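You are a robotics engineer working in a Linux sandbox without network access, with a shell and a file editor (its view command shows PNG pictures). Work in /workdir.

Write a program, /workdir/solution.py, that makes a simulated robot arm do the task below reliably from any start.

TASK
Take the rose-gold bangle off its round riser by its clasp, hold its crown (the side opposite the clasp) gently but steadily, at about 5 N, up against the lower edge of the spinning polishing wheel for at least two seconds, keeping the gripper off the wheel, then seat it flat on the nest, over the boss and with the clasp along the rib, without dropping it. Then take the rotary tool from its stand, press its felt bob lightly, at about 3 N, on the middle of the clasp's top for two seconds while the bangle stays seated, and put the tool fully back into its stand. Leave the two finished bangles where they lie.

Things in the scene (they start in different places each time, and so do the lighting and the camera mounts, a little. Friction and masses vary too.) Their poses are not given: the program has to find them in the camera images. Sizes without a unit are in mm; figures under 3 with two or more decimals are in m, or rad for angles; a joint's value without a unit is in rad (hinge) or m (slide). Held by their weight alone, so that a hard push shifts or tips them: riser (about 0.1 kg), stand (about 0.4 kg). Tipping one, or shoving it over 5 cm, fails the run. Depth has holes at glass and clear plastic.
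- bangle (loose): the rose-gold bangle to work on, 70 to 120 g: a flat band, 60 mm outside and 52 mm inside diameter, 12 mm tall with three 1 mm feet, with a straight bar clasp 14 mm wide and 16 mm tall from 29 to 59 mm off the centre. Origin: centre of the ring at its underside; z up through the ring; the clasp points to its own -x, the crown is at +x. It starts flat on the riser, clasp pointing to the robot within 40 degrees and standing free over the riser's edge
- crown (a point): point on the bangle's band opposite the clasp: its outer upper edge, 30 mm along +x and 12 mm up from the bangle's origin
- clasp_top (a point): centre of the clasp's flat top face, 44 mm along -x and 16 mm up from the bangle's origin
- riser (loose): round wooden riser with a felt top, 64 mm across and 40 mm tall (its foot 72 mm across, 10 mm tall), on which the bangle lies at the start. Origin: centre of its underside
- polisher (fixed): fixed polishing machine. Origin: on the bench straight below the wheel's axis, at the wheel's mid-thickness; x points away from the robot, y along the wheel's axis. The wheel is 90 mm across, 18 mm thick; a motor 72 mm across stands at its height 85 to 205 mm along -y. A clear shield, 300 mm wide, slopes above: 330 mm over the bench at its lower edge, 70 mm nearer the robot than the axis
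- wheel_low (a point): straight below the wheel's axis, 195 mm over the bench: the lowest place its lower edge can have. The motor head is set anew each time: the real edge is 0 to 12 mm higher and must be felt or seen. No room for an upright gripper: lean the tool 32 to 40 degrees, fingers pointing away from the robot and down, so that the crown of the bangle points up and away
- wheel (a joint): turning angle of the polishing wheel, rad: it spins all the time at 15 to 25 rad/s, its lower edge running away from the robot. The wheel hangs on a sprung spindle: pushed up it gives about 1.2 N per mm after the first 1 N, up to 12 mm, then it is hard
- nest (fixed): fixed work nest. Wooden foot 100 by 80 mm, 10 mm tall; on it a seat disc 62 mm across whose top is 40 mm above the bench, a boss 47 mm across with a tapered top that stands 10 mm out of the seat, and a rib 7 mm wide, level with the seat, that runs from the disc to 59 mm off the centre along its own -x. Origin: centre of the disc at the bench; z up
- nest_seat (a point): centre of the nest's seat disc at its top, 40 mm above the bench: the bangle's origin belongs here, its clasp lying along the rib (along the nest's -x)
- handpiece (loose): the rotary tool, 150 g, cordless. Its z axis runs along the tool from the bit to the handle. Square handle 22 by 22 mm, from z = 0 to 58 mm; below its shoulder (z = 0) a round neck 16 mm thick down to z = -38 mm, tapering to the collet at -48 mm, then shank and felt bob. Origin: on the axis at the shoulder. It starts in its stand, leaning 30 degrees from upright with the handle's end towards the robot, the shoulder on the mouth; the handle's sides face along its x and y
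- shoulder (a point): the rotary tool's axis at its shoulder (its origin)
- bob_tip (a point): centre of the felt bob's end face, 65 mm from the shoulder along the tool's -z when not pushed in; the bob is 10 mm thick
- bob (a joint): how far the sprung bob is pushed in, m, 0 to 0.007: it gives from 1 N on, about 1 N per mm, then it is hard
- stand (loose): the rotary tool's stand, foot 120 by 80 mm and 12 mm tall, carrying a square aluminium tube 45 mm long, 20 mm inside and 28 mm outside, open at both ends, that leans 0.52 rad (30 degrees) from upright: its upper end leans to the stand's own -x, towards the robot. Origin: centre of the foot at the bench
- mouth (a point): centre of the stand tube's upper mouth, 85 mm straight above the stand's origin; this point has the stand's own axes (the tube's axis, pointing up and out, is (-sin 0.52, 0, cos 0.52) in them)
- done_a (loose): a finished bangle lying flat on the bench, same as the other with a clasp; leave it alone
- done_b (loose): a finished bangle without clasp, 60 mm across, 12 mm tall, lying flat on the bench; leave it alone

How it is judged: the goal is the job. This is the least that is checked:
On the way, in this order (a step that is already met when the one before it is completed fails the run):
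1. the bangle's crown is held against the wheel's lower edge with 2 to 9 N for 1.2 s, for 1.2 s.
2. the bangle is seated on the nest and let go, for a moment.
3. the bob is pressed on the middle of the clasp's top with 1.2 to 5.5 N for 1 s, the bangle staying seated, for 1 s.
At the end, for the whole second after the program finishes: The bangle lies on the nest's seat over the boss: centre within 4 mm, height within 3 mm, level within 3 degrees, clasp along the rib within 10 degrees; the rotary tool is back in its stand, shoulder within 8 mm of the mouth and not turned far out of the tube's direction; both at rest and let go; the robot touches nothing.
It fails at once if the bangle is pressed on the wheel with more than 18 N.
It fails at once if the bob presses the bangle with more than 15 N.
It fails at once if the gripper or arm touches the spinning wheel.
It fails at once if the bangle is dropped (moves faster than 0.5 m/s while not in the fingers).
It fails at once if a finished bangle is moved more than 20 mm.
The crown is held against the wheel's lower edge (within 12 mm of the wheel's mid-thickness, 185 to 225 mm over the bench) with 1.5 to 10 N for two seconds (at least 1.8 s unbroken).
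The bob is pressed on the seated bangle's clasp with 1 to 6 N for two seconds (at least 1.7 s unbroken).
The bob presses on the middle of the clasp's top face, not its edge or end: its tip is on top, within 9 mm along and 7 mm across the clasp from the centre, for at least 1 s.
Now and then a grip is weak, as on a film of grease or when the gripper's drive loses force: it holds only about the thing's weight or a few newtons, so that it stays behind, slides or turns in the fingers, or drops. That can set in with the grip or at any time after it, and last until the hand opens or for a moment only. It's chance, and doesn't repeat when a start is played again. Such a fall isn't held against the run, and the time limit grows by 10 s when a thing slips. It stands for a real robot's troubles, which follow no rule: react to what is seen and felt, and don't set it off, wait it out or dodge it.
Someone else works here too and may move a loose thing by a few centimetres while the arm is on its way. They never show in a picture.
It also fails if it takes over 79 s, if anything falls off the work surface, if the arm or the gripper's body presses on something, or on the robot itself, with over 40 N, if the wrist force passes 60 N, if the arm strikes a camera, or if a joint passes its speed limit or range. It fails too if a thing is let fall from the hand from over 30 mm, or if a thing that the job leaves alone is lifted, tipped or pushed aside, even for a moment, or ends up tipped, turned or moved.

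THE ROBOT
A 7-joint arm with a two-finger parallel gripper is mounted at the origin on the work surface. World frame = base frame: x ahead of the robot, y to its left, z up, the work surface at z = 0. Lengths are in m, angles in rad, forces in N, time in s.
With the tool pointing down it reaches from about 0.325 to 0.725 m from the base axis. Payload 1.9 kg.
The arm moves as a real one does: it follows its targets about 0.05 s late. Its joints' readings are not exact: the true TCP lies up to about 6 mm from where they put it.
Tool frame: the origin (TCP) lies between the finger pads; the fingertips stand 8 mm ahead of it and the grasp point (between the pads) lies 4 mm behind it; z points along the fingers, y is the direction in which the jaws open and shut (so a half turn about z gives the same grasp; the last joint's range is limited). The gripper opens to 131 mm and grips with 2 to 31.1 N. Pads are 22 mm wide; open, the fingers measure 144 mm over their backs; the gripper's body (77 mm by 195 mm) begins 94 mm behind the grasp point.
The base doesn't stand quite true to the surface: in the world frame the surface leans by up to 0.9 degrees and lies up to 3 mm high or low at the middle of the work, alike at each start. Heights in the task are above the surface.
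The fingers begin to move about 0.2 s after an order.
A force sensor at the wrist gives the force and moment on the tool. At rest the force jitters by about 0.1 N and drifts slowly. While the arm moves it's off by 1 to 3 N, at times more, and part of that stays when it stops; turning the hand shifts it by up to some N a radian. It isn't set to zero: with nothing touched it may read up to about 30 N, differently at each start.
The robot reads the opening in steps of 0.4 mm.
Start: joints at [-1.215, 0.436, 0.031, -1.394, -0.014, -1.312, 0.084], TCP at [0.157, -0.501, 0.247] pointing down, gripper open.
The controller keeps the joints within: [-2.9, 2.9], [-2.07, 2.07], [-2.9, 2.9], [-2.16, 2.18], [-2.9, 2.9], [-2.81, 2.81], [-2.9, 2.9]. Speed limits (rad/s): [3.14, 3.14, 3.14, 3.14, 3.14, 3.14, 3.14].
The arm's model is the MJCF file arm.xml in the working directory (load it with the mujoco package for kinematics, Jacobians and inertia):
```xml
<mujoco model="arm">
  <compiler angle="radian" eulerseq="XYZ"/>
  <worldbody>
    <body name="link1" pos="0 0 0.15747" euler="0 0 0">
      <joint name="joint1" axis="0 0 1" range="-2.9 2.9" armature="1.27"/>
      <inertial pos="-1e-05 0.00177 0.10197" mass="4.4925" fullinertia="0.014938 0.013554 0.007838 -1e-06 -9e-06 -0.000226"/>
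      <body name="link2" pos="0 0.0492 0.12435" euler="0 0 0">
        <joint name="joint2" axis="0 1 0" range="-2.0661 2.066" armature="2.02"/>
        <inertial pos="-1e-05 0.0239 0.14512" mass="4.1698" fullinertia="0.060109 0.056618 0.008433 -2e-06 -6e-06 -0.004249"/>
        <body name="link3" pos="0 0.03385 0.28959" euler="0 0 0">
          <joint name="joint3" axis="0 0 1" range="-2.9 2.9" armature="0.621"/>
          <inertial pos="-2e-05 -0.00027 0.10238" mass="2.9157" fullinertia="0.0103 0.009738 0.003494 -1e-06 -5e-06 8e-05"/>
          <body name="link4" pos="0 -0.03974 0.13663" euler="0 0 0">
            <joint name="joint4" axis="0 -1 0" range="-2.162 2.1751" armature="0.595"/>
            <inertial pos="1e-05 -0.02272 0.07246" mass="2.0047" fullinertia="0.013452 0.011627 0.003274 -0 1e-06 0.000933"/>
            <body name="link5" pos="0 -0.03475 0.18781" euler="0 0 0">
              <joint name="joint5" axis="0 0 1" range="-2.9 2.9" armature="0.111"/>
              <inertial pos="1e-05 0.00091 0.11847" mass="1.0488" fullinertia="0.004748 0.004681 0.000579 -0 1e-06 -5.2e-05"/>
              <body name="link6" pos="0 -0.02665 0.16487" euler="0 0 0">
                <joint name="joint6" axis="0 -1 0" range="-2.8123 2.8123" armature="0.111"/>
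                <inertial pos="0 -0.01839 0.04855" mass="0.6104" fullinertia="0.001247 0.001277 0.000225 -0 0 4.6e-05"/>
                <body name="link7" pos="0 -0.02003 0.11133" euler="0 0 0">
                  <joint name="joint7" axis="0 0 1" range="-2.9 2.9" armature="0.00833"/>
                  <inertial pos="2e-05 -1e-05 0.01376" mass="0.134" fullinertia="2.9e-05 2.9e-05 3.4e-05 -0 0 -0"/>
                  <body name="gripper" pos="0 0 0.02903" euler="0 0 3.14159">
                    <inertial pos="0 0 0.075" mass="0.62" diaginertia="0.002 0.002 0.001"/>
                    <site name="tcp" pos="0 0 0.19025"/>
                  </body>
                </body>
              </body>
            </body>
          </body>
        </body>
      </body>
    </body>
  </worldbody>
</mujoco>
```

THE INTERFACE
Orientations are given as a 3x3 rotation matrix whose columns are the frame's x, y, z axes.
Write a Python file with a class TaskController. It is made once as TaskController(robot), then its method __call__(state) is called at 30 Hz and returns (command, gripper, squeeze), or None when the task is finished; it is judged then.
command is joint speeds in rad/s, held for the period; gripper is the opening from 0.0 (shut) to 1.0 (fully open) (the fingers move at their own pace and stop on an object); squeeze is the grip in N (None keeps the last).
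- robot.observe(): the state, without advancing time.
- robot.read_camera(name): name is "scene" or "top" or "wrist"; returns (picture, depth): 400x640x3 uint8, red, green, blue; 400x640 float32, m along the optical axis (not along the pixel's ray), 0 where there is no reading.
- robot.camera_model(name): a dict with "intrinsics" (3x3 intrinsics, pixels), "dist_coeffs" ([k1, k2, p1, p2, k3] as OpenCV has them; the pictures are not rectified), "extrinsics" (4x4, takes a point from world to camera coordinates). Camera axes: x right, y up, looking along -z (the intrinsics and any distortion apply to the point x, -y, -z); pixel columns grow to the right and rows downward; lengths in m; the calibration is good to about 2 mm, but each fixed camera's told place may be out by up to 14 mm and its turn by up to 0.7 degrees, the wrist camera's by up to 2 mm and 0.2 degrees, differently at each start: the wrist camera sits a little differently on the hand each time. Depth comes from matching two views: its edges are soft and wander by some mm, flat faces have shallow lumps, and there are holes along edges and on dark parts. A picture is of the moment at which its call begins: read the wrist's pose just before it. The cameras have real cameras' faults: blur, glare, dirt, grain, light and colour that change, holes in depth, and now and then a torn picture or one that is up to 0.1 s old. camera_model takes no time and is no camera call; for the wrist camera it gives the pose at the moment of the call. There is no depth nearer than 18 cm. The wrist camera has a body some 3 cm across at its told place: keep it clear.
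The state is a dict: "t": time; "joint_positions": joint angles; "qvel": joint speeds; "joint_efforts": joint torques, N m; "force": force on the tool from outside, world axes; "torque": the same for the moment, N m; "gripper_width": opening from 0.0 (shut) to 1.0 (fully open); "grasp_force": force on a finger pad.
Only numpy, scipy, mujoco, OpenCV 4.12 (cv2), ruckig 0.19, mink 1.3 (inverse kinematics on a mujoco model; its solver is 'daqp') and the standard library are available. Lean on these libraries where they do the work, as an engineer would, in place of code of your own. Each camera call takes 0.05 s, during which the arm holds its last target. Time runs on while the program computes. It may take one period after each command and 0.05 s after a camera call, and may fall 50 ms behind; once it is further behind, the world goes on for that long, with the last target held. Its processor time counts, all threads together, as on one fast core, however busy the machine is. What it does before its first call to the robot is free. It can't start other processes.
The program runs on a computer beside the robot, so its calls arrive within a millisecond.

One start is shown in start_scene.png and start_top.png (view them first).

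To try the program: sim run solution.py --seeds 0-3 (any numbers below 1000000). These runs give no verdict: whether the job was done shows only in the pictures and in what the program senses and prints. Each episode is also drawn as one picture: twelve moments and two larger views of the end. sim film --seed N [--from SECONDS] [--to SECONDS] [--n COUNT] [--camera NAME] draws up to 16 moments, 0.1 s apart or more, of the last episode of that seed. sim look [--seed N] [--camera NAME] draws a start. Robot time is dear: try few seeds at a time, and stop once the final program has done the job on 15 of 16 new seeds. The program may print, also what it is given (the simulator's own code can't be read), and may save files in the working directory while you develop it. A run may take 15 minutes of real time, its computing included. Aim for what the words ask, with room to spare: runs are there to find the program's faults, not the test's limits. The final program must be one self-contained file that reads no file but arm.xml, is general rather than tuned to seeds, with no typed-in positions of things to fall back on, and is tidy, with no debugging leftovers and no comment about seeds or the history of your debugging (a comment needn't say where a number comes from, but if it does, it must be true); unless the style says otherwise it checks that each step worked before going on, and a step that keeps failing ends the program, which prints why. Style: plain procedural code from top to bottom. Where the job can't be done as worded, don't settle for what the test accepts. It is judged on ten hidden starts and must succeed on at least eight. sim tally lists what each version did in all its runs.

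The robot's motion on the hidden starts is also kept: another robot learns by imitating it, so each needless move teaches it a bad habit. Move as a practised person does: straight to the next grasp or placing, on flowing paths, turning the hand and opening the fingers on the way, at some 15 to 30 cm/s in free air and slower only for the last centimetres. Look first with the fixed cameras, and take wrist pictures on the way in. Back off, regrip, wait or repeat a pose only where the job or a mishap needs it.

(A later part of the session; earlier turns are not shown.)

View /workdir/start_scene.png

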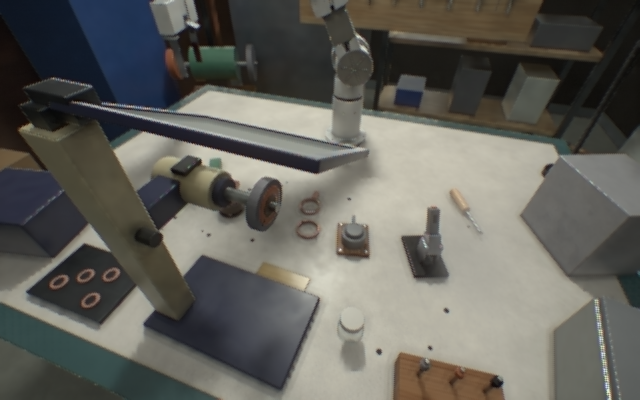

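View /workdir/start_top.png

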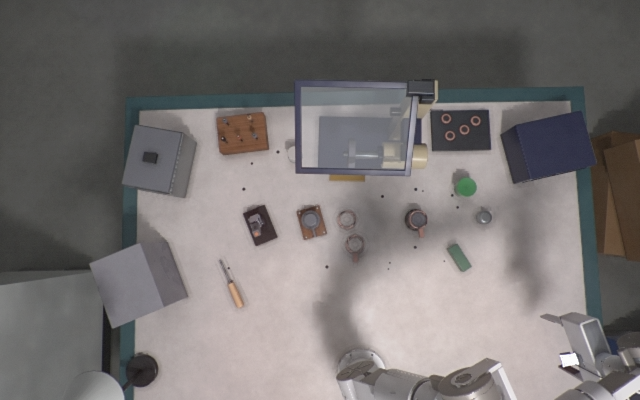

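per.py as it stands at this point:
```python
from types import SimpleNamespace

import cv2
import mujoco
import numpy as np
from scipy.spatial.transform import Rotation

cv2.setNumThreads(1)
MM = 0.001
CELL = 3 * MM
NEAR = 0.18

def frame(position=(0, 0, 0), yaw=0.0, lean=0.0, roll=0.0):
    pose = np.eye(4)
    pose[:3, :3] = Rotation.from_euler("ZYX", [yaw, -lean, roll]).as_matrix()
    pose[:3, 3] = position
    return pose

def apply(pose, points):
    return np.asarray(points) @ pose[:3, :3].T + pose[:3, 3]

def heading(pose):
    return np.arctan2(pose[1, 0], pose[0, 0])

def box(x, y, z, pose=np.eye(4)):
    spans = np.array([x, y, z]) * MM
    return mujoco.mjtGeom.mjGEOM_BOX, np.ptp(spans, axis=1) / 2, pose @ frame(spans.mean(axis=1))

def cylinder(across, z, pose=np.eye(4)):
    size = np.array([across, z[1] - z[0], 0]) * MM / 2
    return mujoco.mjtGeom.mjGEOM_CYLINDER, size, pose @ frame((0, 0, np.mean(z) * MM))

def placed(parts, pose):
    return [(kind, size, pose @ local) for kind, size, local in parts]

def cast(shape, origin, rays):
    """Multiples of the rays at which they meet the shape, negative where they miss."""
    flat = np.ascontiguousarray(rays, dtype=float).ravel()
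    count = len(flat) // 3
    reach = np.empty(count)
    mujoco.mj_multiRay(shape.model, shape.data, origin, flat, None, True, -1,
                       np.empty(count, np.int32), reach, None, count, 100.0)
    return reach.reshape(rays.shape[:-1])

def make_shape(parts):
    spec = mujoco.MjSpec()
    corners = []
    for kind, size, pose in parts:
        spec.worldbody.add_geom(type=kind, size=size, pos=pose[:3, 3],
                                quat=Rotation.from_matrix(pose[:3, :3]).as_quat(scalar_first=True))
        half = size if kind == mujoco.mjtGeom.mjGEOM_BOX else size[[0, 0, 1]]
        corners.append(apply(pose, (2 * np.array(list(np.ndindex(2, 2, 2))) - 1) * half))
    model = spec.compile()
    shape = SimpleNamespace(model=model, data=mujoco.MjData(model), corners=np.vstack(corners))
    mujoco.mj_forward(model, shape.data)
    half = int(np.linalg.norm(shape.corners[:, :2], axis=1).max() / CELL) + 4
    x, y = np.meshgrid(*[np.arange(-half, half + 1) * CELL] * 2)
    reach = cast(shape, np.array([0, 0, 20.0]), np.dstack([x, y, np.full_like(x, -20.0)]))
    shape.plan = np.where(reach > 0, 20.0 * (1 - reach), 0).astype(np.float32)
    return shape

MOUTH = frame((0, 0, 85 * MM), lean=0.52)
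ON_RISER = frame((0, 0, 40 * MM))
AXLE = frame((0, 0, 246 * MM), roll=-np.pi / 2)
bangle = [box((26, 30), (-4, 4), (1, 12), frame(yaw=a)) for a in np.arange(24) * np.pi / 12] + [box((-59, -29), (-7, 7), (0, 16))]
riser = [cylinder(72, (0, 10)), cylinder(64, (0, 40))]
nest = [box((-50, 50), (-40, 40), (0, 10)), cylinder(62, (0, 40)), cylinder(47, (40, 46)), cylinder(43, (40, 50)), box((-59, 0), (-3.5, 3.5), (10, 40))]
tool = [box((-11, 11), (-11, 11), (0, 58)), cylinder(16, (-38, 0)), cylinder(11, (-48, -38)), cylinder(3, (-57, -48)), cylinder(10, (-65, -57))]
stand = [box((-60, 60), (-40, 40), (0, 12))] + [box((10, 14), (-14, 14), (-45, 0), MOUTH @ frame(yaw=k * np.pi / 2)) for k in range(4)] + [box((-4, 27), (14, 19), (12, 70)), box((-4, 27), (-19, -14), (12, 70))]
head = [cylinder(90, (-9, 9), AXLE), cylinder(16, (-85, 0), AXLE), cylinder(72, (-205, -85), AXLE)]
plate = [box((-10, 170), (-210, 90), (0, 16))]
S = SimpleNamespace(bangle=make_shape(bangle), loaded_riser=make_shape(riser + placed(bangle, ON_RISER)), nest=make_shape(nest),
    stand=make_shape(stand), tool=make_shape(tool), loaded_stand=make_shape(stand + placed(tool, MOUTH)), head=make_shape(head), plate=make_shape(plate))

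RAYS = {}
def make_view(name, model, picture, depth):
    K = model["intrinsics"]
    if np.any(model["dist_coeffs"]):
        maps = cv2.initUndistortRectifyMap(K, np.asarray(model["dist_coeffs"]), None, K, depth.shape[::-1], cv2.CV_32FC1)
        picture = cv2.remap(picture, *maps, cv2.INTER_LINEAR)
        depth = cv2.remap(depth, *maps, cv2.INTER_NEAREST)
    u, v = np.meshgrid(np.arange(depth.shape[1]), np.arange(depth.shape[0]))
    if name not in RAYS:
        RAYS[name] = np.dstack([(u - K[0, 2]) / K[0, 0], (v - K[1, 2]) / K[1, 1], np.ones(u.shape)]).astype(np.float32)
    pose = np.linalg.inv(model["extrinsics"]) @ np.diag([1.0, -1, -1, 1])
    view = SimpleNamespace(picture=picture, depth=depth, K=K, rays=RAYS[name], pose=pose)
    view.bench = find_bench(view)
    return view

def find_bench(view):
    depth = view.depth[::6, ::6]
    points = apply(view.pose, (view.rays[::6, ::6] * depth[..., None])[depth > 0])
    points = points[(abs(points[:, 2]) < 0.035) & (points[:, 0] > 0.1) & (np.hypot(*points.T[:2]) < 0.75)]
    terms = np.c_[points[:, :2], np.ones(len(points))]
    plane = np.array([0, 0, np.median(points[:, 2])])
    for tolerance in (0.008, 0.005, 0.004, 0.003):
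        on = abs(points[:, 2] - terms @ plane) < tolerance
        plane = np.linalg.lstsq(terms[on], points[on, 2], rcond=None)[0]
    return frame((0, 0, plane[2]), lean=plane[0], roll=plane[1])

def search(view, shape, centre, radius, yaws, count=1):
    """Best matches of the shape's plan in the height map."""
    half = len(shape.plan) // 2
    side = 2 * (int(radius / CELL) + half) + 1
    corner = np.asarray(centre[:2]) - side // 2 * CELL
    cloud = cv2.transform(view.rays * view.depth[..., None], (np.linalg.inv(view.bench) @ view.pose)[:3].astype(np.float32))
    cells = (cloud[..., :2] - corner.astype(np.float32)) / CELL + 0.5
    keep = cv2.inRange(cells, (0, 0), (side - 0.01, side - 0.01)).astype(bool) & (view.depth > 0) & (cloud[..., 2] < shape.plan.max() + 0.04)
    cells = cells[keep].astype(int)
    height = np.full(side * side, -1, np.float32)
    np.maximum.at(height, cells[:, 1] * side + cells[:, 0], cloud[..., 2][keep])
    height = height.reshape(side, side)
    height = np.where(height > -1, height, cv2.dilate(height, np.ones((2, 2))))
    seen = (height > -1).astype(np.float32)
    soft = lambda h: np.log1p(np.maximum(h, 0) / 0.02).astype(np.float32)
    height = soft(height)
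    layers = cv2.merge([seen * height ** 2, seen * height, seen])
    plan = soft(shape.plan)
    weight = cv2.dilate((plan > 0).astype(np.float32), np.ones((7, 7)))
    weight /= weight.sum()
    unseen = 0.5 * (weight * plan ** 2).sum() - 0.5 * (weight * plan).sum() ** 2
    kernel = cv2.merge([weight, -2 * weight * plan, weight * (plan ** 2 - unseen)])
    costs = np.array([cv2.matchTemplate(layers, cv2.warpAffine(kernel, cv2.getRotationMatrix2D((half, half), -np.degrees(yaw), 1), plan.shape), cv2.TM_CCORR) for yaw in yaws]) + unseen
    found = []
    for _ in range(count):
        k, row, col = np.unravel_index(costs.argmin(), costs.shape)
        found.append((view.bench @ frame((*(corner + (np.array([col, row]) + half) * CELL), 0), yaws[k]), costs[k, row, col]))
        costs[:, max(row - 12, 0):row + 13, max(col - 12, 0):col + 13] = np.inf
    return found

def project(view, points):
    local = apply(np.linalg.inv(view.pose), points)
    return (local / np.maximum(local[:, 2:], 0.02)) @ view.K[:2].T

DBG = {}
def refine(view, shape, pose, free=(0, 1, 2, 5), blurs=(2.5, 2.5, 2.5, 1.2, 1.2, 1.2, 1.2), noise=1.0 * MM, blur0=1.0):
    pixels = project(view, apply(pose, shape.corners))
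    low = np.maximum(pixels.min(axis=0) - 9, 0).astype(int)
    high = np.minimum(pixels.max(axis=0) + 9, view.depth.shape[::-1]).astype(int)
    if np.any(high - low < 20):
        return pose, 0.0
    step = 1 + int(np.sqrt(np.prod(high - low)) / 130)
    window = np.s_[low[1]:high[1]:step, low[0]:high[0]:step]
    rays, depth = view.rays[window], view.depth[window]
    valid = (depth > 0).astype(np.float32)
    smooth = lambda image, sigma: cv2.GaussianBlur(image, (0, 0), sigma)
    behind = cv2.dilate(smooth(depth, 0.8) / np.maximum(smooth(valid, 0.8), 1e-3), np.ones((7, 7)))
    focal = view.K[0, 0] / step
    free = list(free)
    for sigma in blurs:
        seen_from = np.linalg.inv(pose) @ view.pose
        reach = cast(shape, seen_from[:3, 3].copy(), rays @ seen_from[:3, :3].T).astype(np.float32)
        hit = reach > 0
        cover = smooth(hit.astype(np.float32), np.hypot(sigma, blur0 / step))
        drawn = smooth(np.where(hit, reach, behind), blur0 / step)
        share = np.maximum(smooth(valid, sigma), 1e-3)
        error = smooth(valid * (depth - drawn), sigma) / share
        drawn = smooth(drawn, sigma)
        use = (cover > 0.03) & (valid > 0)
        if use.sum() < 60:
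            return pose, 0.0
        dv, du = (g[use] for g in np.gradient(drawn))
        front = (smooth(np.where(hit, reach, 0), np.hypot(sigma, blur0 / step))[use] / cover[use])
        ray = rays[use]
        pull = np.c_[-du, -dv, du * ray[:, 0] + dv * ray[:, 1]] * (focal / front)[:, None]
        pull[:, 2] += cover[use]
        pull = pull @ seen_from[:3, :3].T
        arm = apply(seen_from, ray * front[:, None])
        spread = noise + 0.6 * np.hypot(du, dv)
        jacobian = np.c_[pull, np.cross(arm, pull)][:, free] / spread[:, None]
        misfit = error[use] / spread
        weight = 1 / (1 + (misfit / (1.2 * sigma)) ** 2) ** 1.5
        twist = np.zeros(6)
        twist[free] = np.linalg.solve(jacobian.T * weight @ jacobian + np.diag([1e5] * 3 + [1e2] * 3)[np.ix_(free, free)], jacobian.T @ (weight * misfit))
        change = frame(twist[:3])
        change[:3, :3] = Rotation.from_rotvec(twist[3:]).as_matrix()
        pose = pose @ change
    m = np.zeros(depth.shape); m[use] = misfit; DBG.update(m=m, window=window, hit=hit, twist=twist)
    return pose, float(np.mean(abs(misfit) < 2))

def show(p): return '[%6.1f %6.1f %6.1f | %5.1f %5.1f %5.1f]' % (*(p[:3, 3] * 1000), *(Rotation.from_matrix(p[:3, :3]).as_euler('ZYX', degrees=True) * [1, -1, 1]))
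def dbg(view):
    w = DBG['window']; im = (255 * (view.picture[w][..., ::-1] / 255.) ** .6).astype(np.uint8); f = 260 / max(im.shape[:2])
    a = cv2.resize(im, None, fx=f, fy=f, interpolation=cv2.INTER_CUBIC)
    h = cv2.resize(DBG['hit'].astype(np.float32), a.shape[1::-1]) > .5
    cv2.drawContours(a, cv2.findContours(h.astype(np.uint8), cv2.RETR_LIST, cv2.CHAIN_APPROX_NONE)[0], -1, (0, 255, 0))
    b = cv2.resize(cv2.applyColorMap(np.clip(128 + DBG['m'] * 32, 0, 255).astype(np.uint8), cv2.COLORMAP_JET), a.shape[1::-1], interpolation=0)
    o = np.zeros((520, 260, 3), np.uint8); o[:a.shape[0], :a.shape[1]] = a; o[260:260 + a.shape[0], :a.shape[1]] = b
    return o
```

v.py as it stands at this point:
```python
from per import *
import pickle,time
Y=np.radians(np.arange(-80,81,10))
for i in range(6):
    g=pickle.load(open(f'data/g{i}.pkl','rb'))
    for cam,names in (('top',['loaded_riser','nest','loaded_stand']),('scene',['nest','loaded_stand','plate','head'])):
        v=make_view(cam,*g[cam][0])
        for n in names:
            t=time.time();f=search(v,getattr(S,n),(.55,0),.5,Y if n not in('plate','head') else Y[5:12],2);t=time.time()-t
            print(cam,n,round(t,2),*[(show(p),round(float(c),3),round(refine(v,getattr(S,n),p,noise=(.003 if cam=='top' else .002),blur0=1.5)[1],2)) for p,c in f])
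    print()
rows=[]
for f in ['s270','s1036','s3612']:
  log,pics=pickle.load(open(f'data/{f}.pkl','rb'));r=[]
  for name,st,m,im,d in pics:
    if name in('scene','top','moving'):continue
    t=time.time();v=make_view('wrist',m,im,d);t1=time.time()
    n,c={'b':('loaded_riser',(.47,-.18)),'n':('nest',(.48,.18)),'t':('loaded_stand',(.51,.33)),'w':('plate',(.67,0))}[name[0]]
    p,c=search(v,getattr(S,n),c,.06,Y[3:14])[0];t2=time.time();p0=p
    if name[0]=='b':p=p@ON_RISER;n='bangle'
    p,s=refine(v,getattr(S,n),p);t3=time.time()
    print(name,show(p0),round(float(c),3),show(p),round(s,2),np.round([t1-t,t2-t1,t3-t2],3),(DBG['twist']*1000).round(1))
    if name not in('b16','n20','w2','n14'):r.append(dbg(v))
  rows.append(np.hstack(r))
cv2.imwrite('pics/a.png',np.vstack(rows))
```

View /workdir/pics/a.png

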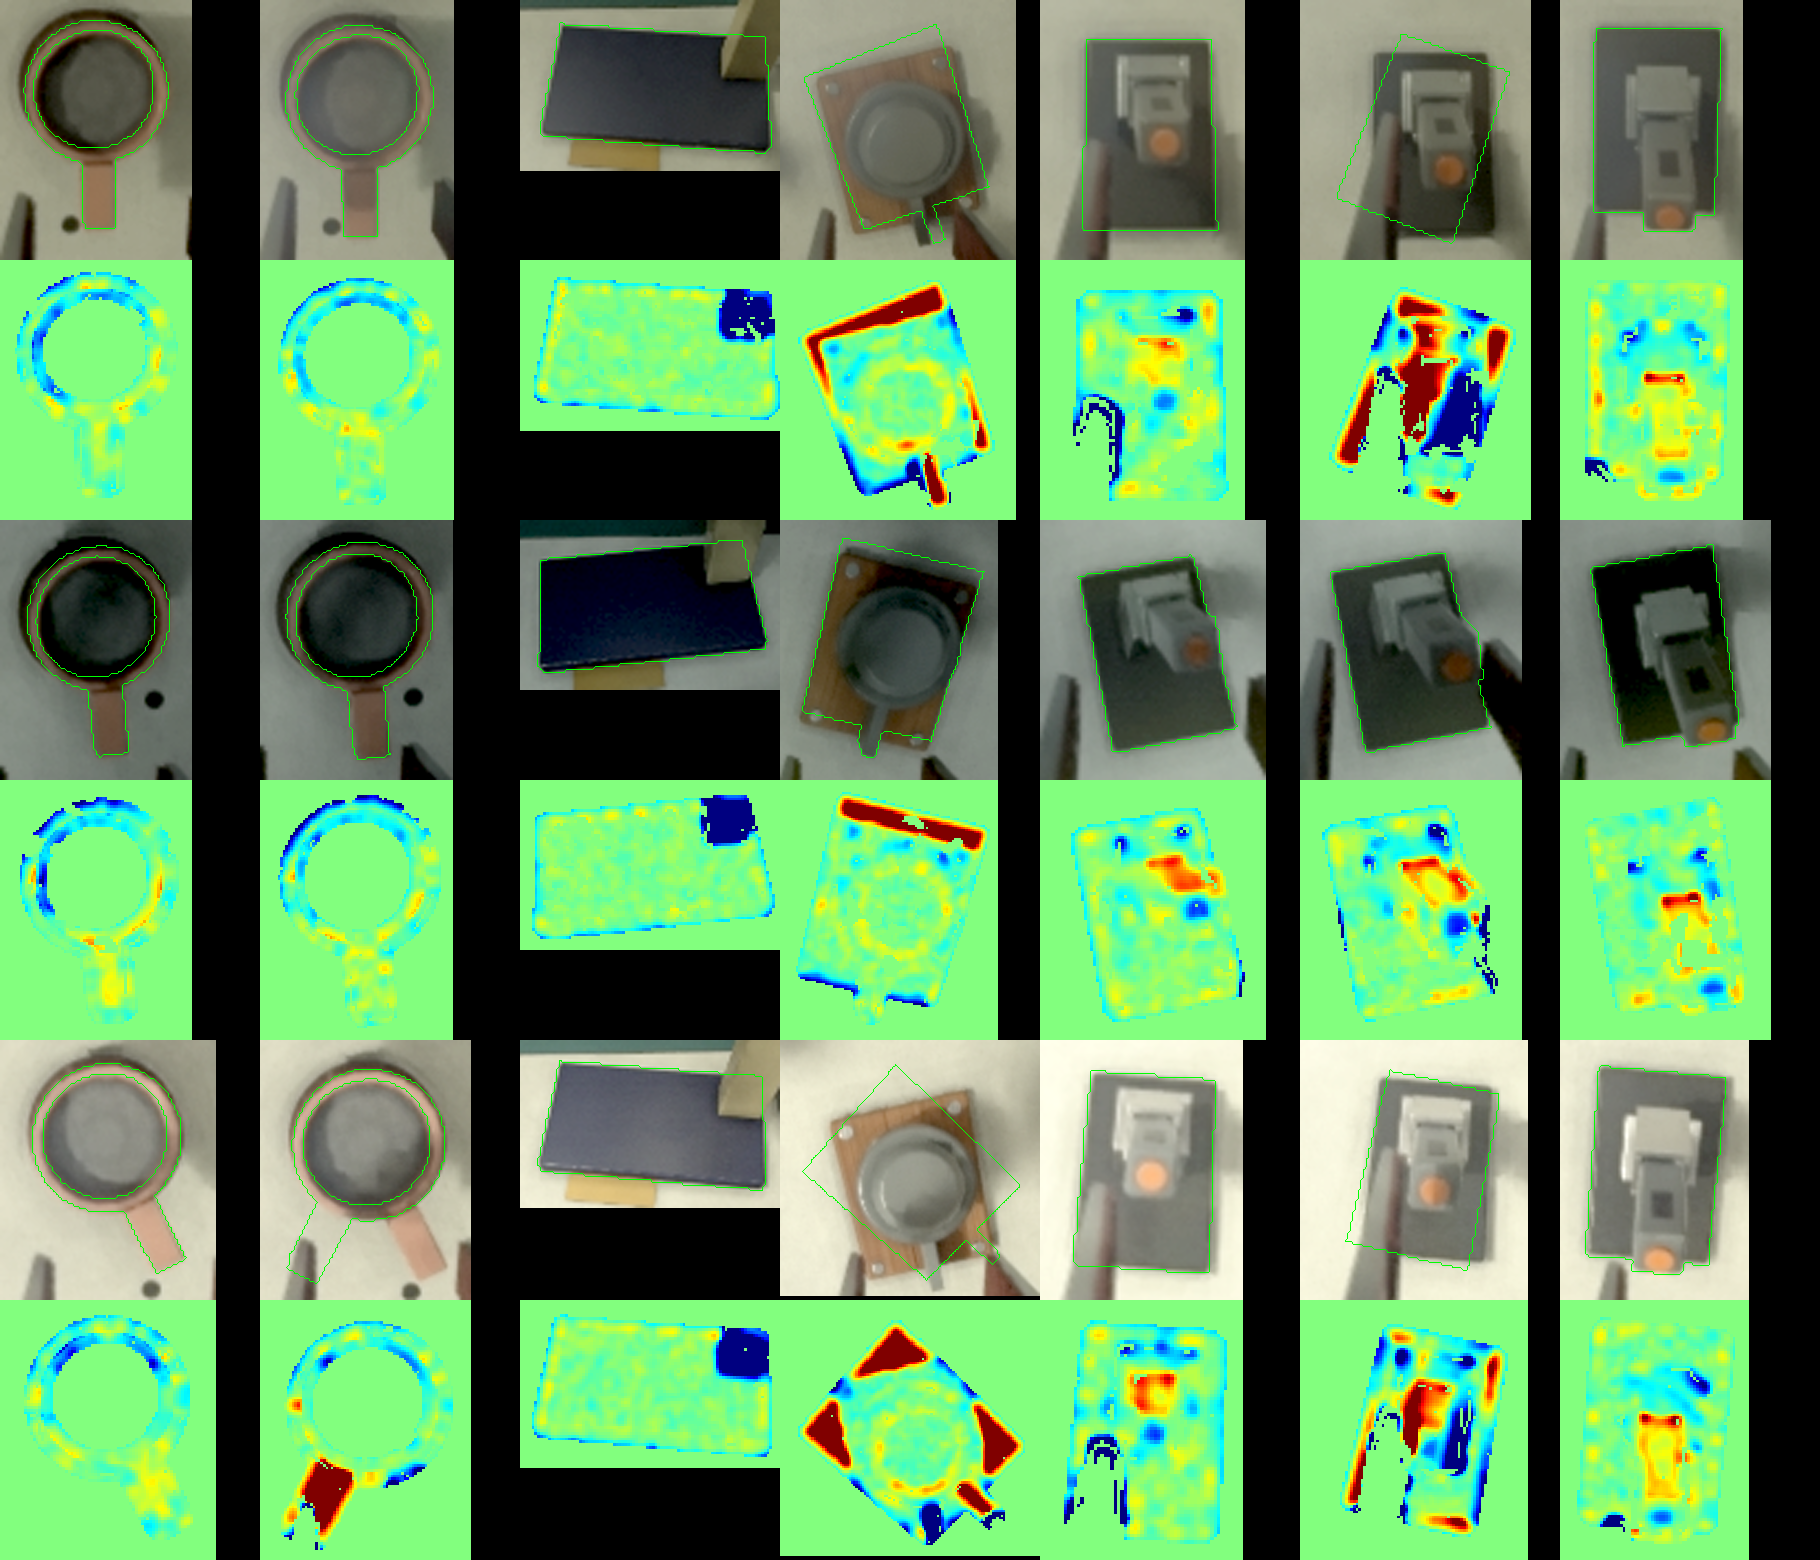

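```bash
cd /workdir; python - <<'E'
import re
s=open('per.py').read()
a=s.index('def search(');b=s.index('def project(')
s=s[:a]+'''def search(view, shape, centre, radius, yaws, count=1):
    """Best matches of the shape's plan in the height map."""
    border = int(np.linalg.norm(shape.plan[:, :2], axis=1).max() / CELL) + 2
    side = 2 * (int(radius / CELL) + border) + 1
    corner = np.asarray(centre[:2]) - side // 2 * CELL
    cloud = cv2.transform(view.rays * view.depth[..., None], (np.linalg.inv(view.bench) @ view.pose)[:3].astype(np.float32))
    cells = (cloud[..., :2] - corner.astype(np.float32)) / CELL + 0.5
    keep = (cv2.inRange(cells, (0, 0), (side - 0.01, side - 0.01)) > 0) & (view.depth > 0) & (cloud[..., 2] < shape.top + 0.02)
    cells = cells[keep].astype(int)
    height = np.full(side * side, -1, np.float32)
    np.maximum.at(height, cells[:, 1] * side + cells[:, 0], cloud[..., 2][keep])
    height = height.reshape(side, side)
    height = np.where(height > -1, height, cv2.dilate(height, np.ones((2, 2))))
    likely = cv2.dilate(height, np.ones((9, 9))) > 0.75 * shape.top
    likely[:border] = likely[-border:] = likely[:, :border] = likely[:, -border:] = False
    spots = np.flatnonzero(likely)
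    height = height.ravel()
    costs = []
    for yaw in yaws:
        offsets = np.rint(apply(frame(yaw=yaw), shape.plan)[:, :2] / CELL).astype(int) @ [1, side]
        heights = height[spots[:, None] + offsets]
        gaps = np.minimum(abs(heights - shape.plan[:, 2].astype(np.float32)) / (0.008 + 0.1 * shape.plan[:, 2]).astype(np.float32), 1)
        costs.append(np.where(heights > -1, gaps, np.float32(0.5)).mean(axis=1))
    costs = np.array(costs)
    places = corner + np.c_[spots % side, spots // side] * CELL
    found = []
    while len(found) < count and np.isfinite(costs).any():
        k, spot = np.unravel_index(costs.argmin(), costs.shape)
        found.append((view.bench @ frame((*places[spot], 0), yaws[k]), costs[k, spot]))
        costs[:, np.linalg.norm(places - places[spot], axis=1) < 0.05] = np.inf
    return found

'''+s[b:]
a=s.index('    half = int(np.linalg.norm(shape.corners');b=s.index('    return shape')
s=s[:a]+'''    low, high = shape.corners.min(axis=0) - 0.012, shape.corners.max(axis=0) + 0.012
    x, y = np.meshgrid(np.linspace(low[0], high[0], 21), np.linspace(low[1], high[1], 17))
    reach = cast(shape, np.array([0, 0, 20.0]), np.dstack([x, y, np.full_like(x, -20.0)]))
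    shape.plan = np.dstack([x, y, np.where(reach > 0, 20.0 * (1 - reach), 0)]).reshape(-1, 3)
    shape.top = shape.plan[:, 2].max()
'''+s[b:]
s=s.replace('box((-50, 50), (-40, 40), (0, 10))','box((-58, 42), (-40, 40), (0, 10))')
s=s.replace('''    u, v = np.meshgrid(np.arange(depth''','''    if name == "wrist":
        labels = cv2.connectedComponents((depth == 0).astype(np.uint8))[1]
        hand = (labels == labels[-1, depth.shape[1] // 2]) & (depth == 0)
        depth = np.where(cv2.dilate(hand.astype(np.uint8), np.ones((7, 7))) > 0, 0, depth)
    u, v = np.meshgrid(np.arange(depth''')
s=s.replace("plate=make_shape(plate))","plate=make_shape(plate),polisher=make_shape(plate+head),wheel=make_shape(head[:1]),column=make_shape([box((95,145),(-195,-145),(16,340))]))")
open('per.py','w').write(s)
s=open('v.py').read()
s=s.replace("'plate','head']","'polisher']").replace("('plate','head')","('polisher',)")
s=s.replace("    print()\n","""    p0=f[0][0];p=refine(v,S.plate,p0,blurs=(4,4,4,2.5,2.5,2.5,1.2,1.2,1.2,1.2),noise=.002,blur0=1.5)[0]
    for n in('head','wheel','column'):
        q,sc=refine(v,getattr(S,n),p,free=(0,1,2) if n!='column' else (0,1),blurs=(4,4,4,2.5,2.5,2.5,1.2,1.2,1.2,1.2),noise=.002,blur0=1.5);print('   ',n,show(np.linalg.inv(p)@q),sc)
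""")
open('v.py','w').write(s)
E
OMP_NUM_THREADS=1 python v.py
```

```text
top loaded_riser 0.34 ('[ 682.0  138.0    0.7 | -20.0  -0.1  -0.4]', 0.474, 0.72) ('[ 658.0 -228.0    2.9 | -70.0   0.2  -0.3]', 0.49, 0.7)
top nest 0.33 ('[ 505.0  165.0    1.1 |  10.0  -0.2  -0.3]', 0.433, 1.0) ('[ 961.0 -186.0    1.7 | -70.0   0.2  -0.3]', 0.498, 0.3)
top loaded_stand 0.05 ('[ 526.0  336.0    0.1 |  30.0  -0.3  -0.2]', 0.469, 1.0) ('[ 958.0   84.0    0.2 | -50.0   0.1  -0.3]', 0.491, 0.35)
scene nest 0.35 ('[ 484.0  171.0  -10.5 |  20.0  -0.4   0.4]', 0.355, 0.96) ('[  67.0 -405.0   -8.7 | -20.0  -0.5  -0.0]', 0.474, 0.33)
scene loaded_stand 0.19 ('[ 508.0  342.0  -10.2 |  30.0  -0.4   0.4]', 0.357, 0.97) ('[ 469.0 -150.0  -11.5 |  10.0  -0.5   0.3]', 0.459, 0.19)
scene polisher 0.14 ('[ 661.0   -3.0  -12.7 |   0.0  -0.5   0.2]', 0.294, 0.82) ('[ 619.0  -33.0  -12.4 |  20.0  -0.4   0.4]', 0.406, 0.67)
    head [   2.7   20.0    1.9 |  -0.0  -0.0   0.0] 0.4823324966209693
    wheel [  25.3   14.6    1.2 |  -0.0  -0.0   0.0] 0.5918738629472408
    column [  -5.8    2.8    0.0 |  -0.0  -0.0   0.0] 0.8433938370620515
top loaded_riser 0.25 ('[ 963.9 -219.0  -17.2 |  70.0  -0.0   0.6]', 0.48, 0.16) ('[ 451.0 -144.0  -12.0 |  80.0   0.1   0.6]', 0.493, 0.89)
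top nest 0.27 ('[ 490.0  174.0  -11.4 | -10.0  -0.6   0.1]', 0.455, 1.0) ('[ 975.9 -204.0  -17.3 | -20.0  -0.6  -0.0]', 0.496, 0.14)
top loaded_stand 0.05 ('[ 490.0  345.0  -10.9 |  30.0  -0.4   0.4]', 0.466, 1.0) ('[ 940.0 -180.0  -16.9 | -20.0  -0.6  -0.0]', 0.501, 0.18)
scene nest 0.34 ('[ 502.0  153.0   -8.6 | -10.0  -0.4  -0.2]', 0.334, 0.99) ('[ 151.0  165.0   -6.1 | -80.0   0.0  -0.4]', 0.452, 0.27)
scene loaded_stand 0.2 ('[ 508.0  321.0   -9.0 |  40.0  -0.4   0.2]', 0.323, 0.97) ('[ 460.0 -477.0   -7.3 |  30.0  -0.4   0.1]', 0.459, 0.15)
scene polisher 0.13 ('[ 673.0   42.0   -9.7 |  10.0  -0.4  -0.0]', 0.286, 0.79) ('[ 649.0   -6.0   -9.4 |  30.0  -0.4   0.1]', 0.415, 0.66)
    head [  -8.8  -10.8   -2.2 |  -0.0  -0.0  -0.0] 0.7858942065491183
    wheel [  -6.6  -12.0   -2.8 |  -0.0  -0.0  -0.0] 0.9320667818077144
    column [  -4.0   -3.6    0.0 |  -0.0  -0.0  -0.0] 0.817931793179318
top loaded_riser 0.23 ('[ 463.0 -207.0    4.3 |  10.0  -0.7  -0.7]', 0.447, 1.0) ('[ 741.9  234.0   -4.3 | -10.0  -0.4  -0.8]', 0.484, 0.69)
top nest 0.27 ('[ 481.0  174.0   -0.9 |   0.0  -0.6  -0.8]', 0.434, 1.0) ('[ 586.0 -375.0    5.4 | -40.0   0.1  -0.9]', 0.505, 0.8)
top loaded_stand 0.02 ('[ 510.9  345.0   -3.5 |  20.0  -0.8  -0.5]', 0.474, 1.0) ('[  52.0  -33.0    6.0 |  50.0  -0.9  -0.1]', 0.578, 0.7)
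scene nest 0.34 ('[ 484.0  180.0   -7.4 | -10.0  -0.2  -0.7]', 0.346, 0.96) ('[ 532.0  363.0   -9.8 | -70.0   0.5  -0.5]', 0.469, 0.51)
scene loaded_stand 0.17 ('[ 511.0  354.0   -9.6 |  20.0  -0.5  -0.5]', 0.352, 0.96) ('[ 475.0 -156.0   -3.5 |  10.0  -0.4  -0.6]', 0.468, 0.23)
scene polisher 0.14 ('[ 661.0   -6.0   -6.3 |   0.0  -0.3  -0.7]', 0.279, 0.82) ('[ 625.0  -42.0   -5.7 |  20.0  -0.5  -0.5]', 0.4, 0.69)
    head [  11.4    1.0   -4.8 |   0.0  -0.0  -0.0] 0.5912855599567879
    wheel [  23.7   -0.7   -4.7 |   0.0  -0.0  -0.0] 0.8428475486903962
    column [  10.2   -4.3   -0.0 |   0.0  -0.0  -0.0] 0.8407449638920562
top loaded_riser 0.27 ('[ 502.0 -183.0   -0.6 | -50.0  -0.2  -0.6]', 0.47, 0.91) ('[ 762.9  231.0   -5.2 |  20.0  -0.7  -0.0]', 0.481, 0.68)
top nest 0.28 ('[ 460.0  180.0   -1.8 |  10.0  -0.6  -0.1]', 0.424, 1.0) ('[ 523.0  330.0   -3.1 |  20.0  -0.7  -0.0]', 0.509, 0.81)
top loaded_stand 0.05 ('[ 517.0  327.0   -3.0 |  20.0  -0.7  -0.0]', 0.463, 0.99) ('[ 952.0 -213.0   -5.2 | -30.0  -0.4  -0.5]', 0.498, 0.32)
scene nest 0.27 ('[ 441.9  174.0    6.1 |  10.0  -0.9   0.2]', 0.359, 0.95) ('[ 513.9  333.0    5.1 |  20.0  -0.9   0.4]', 0.49, 0.55)
scene loaded_stand 0.12 ('[ 501.9  324.0    5.3 |  20.0  -0.9   0.4]', 0.358, 0.99) ('[ 597.9 -471.0    2.9 |  40.0  -0.7   0.6]', 0.489, 0.11)
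scene polisher 0.11 ('[ 666.9  -21.0    2.3 |   0.0  -0.9   0.1]', 0.329, 0.74) ('[ 657.9  -72.0    2.4 |  20.0  -0.9   0.4]', 0.405, 0.57)
    head [  21.6   14.1   -3.4 |  -0.0  -0.0   0.0] 0.3088829071332436
    wheel [  35.4   12.8    0.5 |  -0.0  -0.0   0.0] 0.35451147891083823
    column [  -5.4   -0.1   -0.0 |  -0.0  -0.0   0.0] 0.8165771297006907
top loaded_riser 0.24 ('[ 448.0 -165.0  -10.0 | -70.0   0.1  -0.7]', 0.482, 0.9) ('[ 694.0 -246.0  -12.2 |  40.0  -0.7   0.1]', 0.484, 0.66)
top nest 0.27 ('[ 493.0  192.0  -12.8 |  10.0  -0.7  -0.3]', 0.48, 1.0) ('[1005.9  162.0  -18.3 | -50.0  -0.1  -0.7]', 0.495, 0.3)
top loaded_stand 0.06 ('[ 519.9  321.0  -13.9 |  40.0  -0.7   0.1]', 0.465, 1.0) ('[ 957.9  -90.0  -16.2 | -30.0  -0.4  -0.6]', 0.498, 0.33)
scene nest 0.3 ('[ 489.9  189.0    8.6 |  20.0  -1.0  -0.1]', 0.332, 0.98) ('[ 534.9  330.0    6.8 | -60.0  -0.1  -1.0]', 0.456, 0.56)
scene loaded_stand 0.17 ('[ 519.9  324.0    7.1 |  30.0  -1.0   0.1]', 0.347, 0.96) ('[ 526.0 -159.0   10.7 |  60.0  -0.8   0.5]', 0.461, 0.21)
scene polisher 0.13 ('[ 687.9    3.0    7.0 |   0.0  -0.9  -0.4]', 0.302, 0.79) ('[ 666.9  -45.0    7.7 |  20.0  -1.0  -0.1]', 0.411, 0.58)
    head [  21.2   10.6   -3.9 |  -0.0  -0.0   0.0] 0.4704918032786885
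    wheel [  25.7    9.6   -0.6 |  -0.0  -0.0   0.0] 0.5298804780876494
    column [  -4.6    0.8   -0.0 |  -0.0  -0.0   0.0] 0.8333904696606103
top loaded_riser 0.27 ('[ 454.0 -198.0   -6.9 |   0.0  -0.5  -0.4]', 0.463, 1.0) ('[ 610.0 -390.0   -7.0 | -70.0   0.2  -0.6]', 0.487, 0.78)
top nest 0.31 ('[ 505.0  186.0   -9.8 | -10.0  -0.4  -0.5]', 0.418, 1.0) ('[ 520.0  360.0  -11.0 |  20.0  -0.6  -0.2]', 0.504, 0.76)
top loaded_stand 0.05 ('[ 508.0  348.0  -10.9 |  30.0  -0.6  -0.1]', 0.452, 1.0) ('[ 946.0 -192.0  -11.1 | -80.0   0.3  -0.5]', 0.499, 0.17)
scene nest 0.25 ('[ 513.9  180.0    4.0 | -10.0  -0.6  -0.9]', 0.331, 1.0) ('[ 178.0   15.0   10.6 |  -0.0  -0.8  -0.7]', 0.456, 0.33)
scene loaded_stand 0.12 ('[ 507.9  345.0    1.9 |  30.0  -1.0  -0.3]', 0.341, 0.98) ('[ 739.0 -405.0    8.6 |  80.0  -0.9   0.6]', 0.498, 0.23)
scene polisher 0.1 ('[ 687.9   30.0    3.6 |  -0.0  -0.8  -0.7]', 0.278, 0.78) ('[ 648.9   -6.0    4.6 |  20.0  -1.0  -0.4]', 0.408, 0.62)
    head [  11.7    6.7   -8.6 |   0.0  -0.0  -0.0] 0.6263672999424295
    wheel [  25.2    2.5   -7.0 |   0.0  -0.0  -0.0] 0.6654888103651354
    column [   3.6   -2.3    0.0 |   0.0  -0.0  -0.0] 0.8253365550569555
b16 [ 488.0 -213.0    0.5 | -10.0  -0.5  -0.4] 0.304 [ 483.6 -209.1   42.8 |  -8.9  -0.5  -0.4] 0.89 [0.019 0.018 0.009] [-0.1 -0.  -0.1  0.   0.   1.9]
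b11 [ 476.0 -216.0    0.6 | -20.0  -0.5  -0.5] 0.315 [ 482.7 -209.6   40.8 |  -9.1  -0.5  -0.4] 0.96 [0.003 0.018 0.012] [0.1 0.4 0.1 0.  0.  8.6]
b8 [ 482.0 -210.0    0.4 | -10.0  -0.5  -0.4] 0.291 [ 482.8 -209.8   40.6 |  -9.8  -0.5  -0.4] 0.98 [0.003 0.018 0.014] [-0.  -0.  -0.   0.   0.  -0.8]
w1 [ 679.0    6.0   -3.8 | -10.0  -0.5  -0.7] 0.203 [ 668.7   -2.1   -3.7 |  -5.1  -0.6  -0.6] 0.91 [0.003 0.037 0.009] [-0.  -0.2 -0.   0.   0.   0.4]
w2 [ 676.0    0.0   -3.8 | -10.0  -0.5  -0.8] 0.207 [ 668.7   -2.6   -3.8 |  -5.3  -0.6  -0.7] 0.9 [0.003 0.033 0.009] [-0.1 -0.3 -0.   0.   0.   1.1]
n14 [ 485.9  165.0   -2.5 |  20.0  -0.8  -0.1] 0.219 [ 486.9  165.0   -2.6 |  17.0  -0.8  -0.2] 1.0 [0.003 0.02  0.012] [-0.   0.   0.   0.   0.   0.6]
n8 [ 485.9  165.0   -2.6 |  20.0  -0.8  -0.1] 0.255 [ 487.0  164.6   -2.7 |  16.8  -0.8  -0.2] 1.0 [0.002 0.018 0.015] [ 0.   0.  -0.   0.   0.   0.1]
n20 [ 486.0  165.0   -2.5 |  20.0  -0.8  -0.1] 0.222 [ 486.9  165.0   -2.6 |  17.0  -0.8  -0.2] 1.0 [0.002 0.018 0.008] [-0.   0.  -0.   0.   0.   0.2]
t21 [ 509.9  336.0   -4.8 |  20.0  -0.8  -0.4] 0.308 [ 508.6  334.8   -4.9 |  25.4  -0.9  -0.3] 0.98 [0.002 0.014 0.009] [-0.1  0.   0.   0.   0.   1. ]
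t16 [ 509.9  336.0   -4.8 |  20.0  -0.8  -0.4] 0.318 [ 509.0  335.1   -4.9 |  25.6  -0.9  -0.3] 0.94 [0.003 0.012 0.011] [ 0.   0.  -0.   0.   0.   0.5]
tu [ 509.9  336.0   -4.3 |  30.0  -0.9  -0.0] 0.289 [ 508.7  336.3   -4.6 |  25.9  -0.9  -0.1] 0.98 [0.003 0.013 0.012] [-0.  -0.   0.   0.   0.  -1.5]
b16 [ 461.0 -156.0   -0.9 |   0.0  -0.7  -0.2] 0.26 [ 460.0 -155.3   41.8 |  -3.7  -0.6  -0.2] 0.89 [0.004 0.017 0.009] [-0.1 -0.1 -0.3  0.   0.  -2. ]
b11 [ 458.0 -156.0   -0.6 |   0.0  -0.6  -0.2] 0.271 [ 459.6 -155.8   40.3 |  -3.9  -0.6  -0.2] 0.92 [0.003 0.023 0.013] [-0.1 -0.1 -0.2  0.   0.  -2.3]
b8 [ 461.0 -156.0   -0.5 |   0.0  -0.6  -0.2] 0.285 [ 459.2 -156.0   39.9 |  -4.1  -0.6  -0.2] 0.94 [0.003 0.018 0.014] [-0.1 -0.1 -0.   0.   0.  -0.9]
w1 [ 666.9   48.0   -5.0 |  10.0  -0.8  -0.4] 0.209 [ 677.3   53.5   -5.2 |   6.6  -0.7  -0.4] 0.9 [0.003 0.025 0.007] [-0.   0.  -0.   0.   0.  -0.3]
w2 [ 672.9   48.0   -5.1 |  10.0  -0.8  -0.5] 0.215 [ 677.0   52.8   -5.3 |   6.6  -0.8  -0.5] 0.9 [0.003 0.026 0.008] [-0. -0. -0.  0.  0. -0.]
n14 [ 491.9  162.0   -3.8 | -10.0  -0.7  -0.4] 0.229 [ 494.5  161.1   -3.7 | -11.4  -0.7  -0.4] 1.0 [0.003 0.019 0.011] [-0.   0.   0.   0.   0.   0.2]
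n8 [ 491.9  162.0   -3.5 | -10.0  -0.7  -0.4] 0.235 [ 494.4  160.8   -3.4 | -11.5  -0.7  -0.4] 1.0 [0.003 0.02  0.016] [-0.   0.  -0.   0.   0.  -0.1]
n20 [ 491.9  162.0   -4.0 | -10.0  -0.7  -0.4] 0.222 [ 493.4  161.1   -3.8 | -11.2  -0.7  -0.5] 1.0 [0.003 0.021 0.011] [0. 0. 0. 0. 0. 0.]
t21 [ 497.9  324.0   -5.9 |  40.0  -1.0  -0.0] 0.309 [ 494.4  325.7   -6.0 |  35.4  -1.0  -0.1] 0.95 [0.003 0.015 0.012] [-0.   0.  -0.   0.   0.  -0.1]
t16 [ 494.9  327.0   -5.6 |  40.0  -1.0  -0.0] 0.318 [ 494.9  325.5   -5.6 |  35.4  -1.0  -0.1] 0.95 [0.003 0.013 0.012] [ 0.   0.   0.   0.   0.  -0.4]
tu [ 494.9  327.0   -5.4 |  30.0  -0.9   0.1] 0.3 [ 494.7  327.2   -5.4 |  35.1  -0.9   0.1] 0.97 [0.002 0.013 0.012] [ 0.  -0.   0.   0.   0.   0.3]
b16 [ 497.0 -177.0    0.8 |  10.0  -0.6   0.1] 0.248 [ 496.7 -175.1   43.2 |  15.7  -0.6   0.1] 0.85 [0.003 0.02  0.009] [-0.   0.  -0.1  0.   0.   0.8]
b11 [ 491.0 -180.0    0.8 |  20.0  -0.6   0.2] 0.299 [ 496.2 -175.4   41.2 |  16.1  -0.6   0.1] 0.98 [0.003 0.022 0.011] [ 0.  0. -0.  0.  0. -2.]
b8 [ 497.0 -174.0    0.8 |  20.0  -0.6   0.2] 0.269 [ 496.4 -175.5   41.1 |  16.4  -0.6   0.1] 0.98 [0.004 0.023 0.015] [-0.   0.   0.   0.   0.   0.9]
w1 [ 691.0    3.0   -3.1 | -10.0  -0.6  -0.5] 0.18 [ 683.3   -4.2   -3.3 |  -5.8  -0.6  -0.5] 0.91 [0.004 0.024 0.008] [ 0.  -0.1  0.   0.   0.  -0.3]
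w2 [ 690.9   -3.0   -3.2 | -10.0  -0.6  -0.7] 0.197 [ 683.8   -4.3   -3.5 |  -6.0  -0.6  -0.6] 0.91 [0.002 0.02  0.008] [-0.  -0.3  0.   0.   0.   0.3]
n14 [ 447.0  180.0   -1.6 |  10.0  -0.8  -0.0] 0.228 [ 448.5  180.4   -1.8 |  13.3  -0.8  -0.0] 1.0 [0.002 0.016 0.012] [ 0.  -0.   0.   0.   0.  -0.2]
n8 [ 447.0  180.0   -1.6 |  10.0  -0.8  -0.0] 0.26 [ 448.7  179.9   -1.9 |  13.4  -0.8   0.0] 1.0 [0.002 0.016 0.015] [0.  0.  0.  0.  0.  0.1]
n20 [ 446.9  180.0   -1.6 |  10.0  -0.9  -0.1] 0.198 [ 448.3  180.9   -2.0 |  13.4  -0.9  -0.0] 1.0 [0.003 0.016 0.009] [-0.   0.  -0.   0.   0.  -0.4]
t21 [ 503.9  330.0   -4.0 |  20.0  -0.9  -0.3] 0.299 [ 501.4  330.3   -4.2 |  19.3  -0.9  -0.3] 0.97 [0.002 0.012 0.009] [-0.  -0.  -0.   0.   0.   0.1]
t16 [ 503.9  330.0   -3.9 |  20.0  -0.9  -0.3] 0.298 [ 501.6  330.2   -4.2 |  18.6  -0.9  -0.3] 0.9 [0.003 0.014 0.012] [-0.  -0.   0.   0.   0.  -0.1]
tu [ 500.9  330.0   -3.5 |  20.0  -0.9   0.0] 0.263 [ 501.6  331.6   -3.9 |  18.6  -0.9   0.0] 0.97 [0.003 0.014 0.012] [-0.   0.   0.   0.   0.  -0.2]
```

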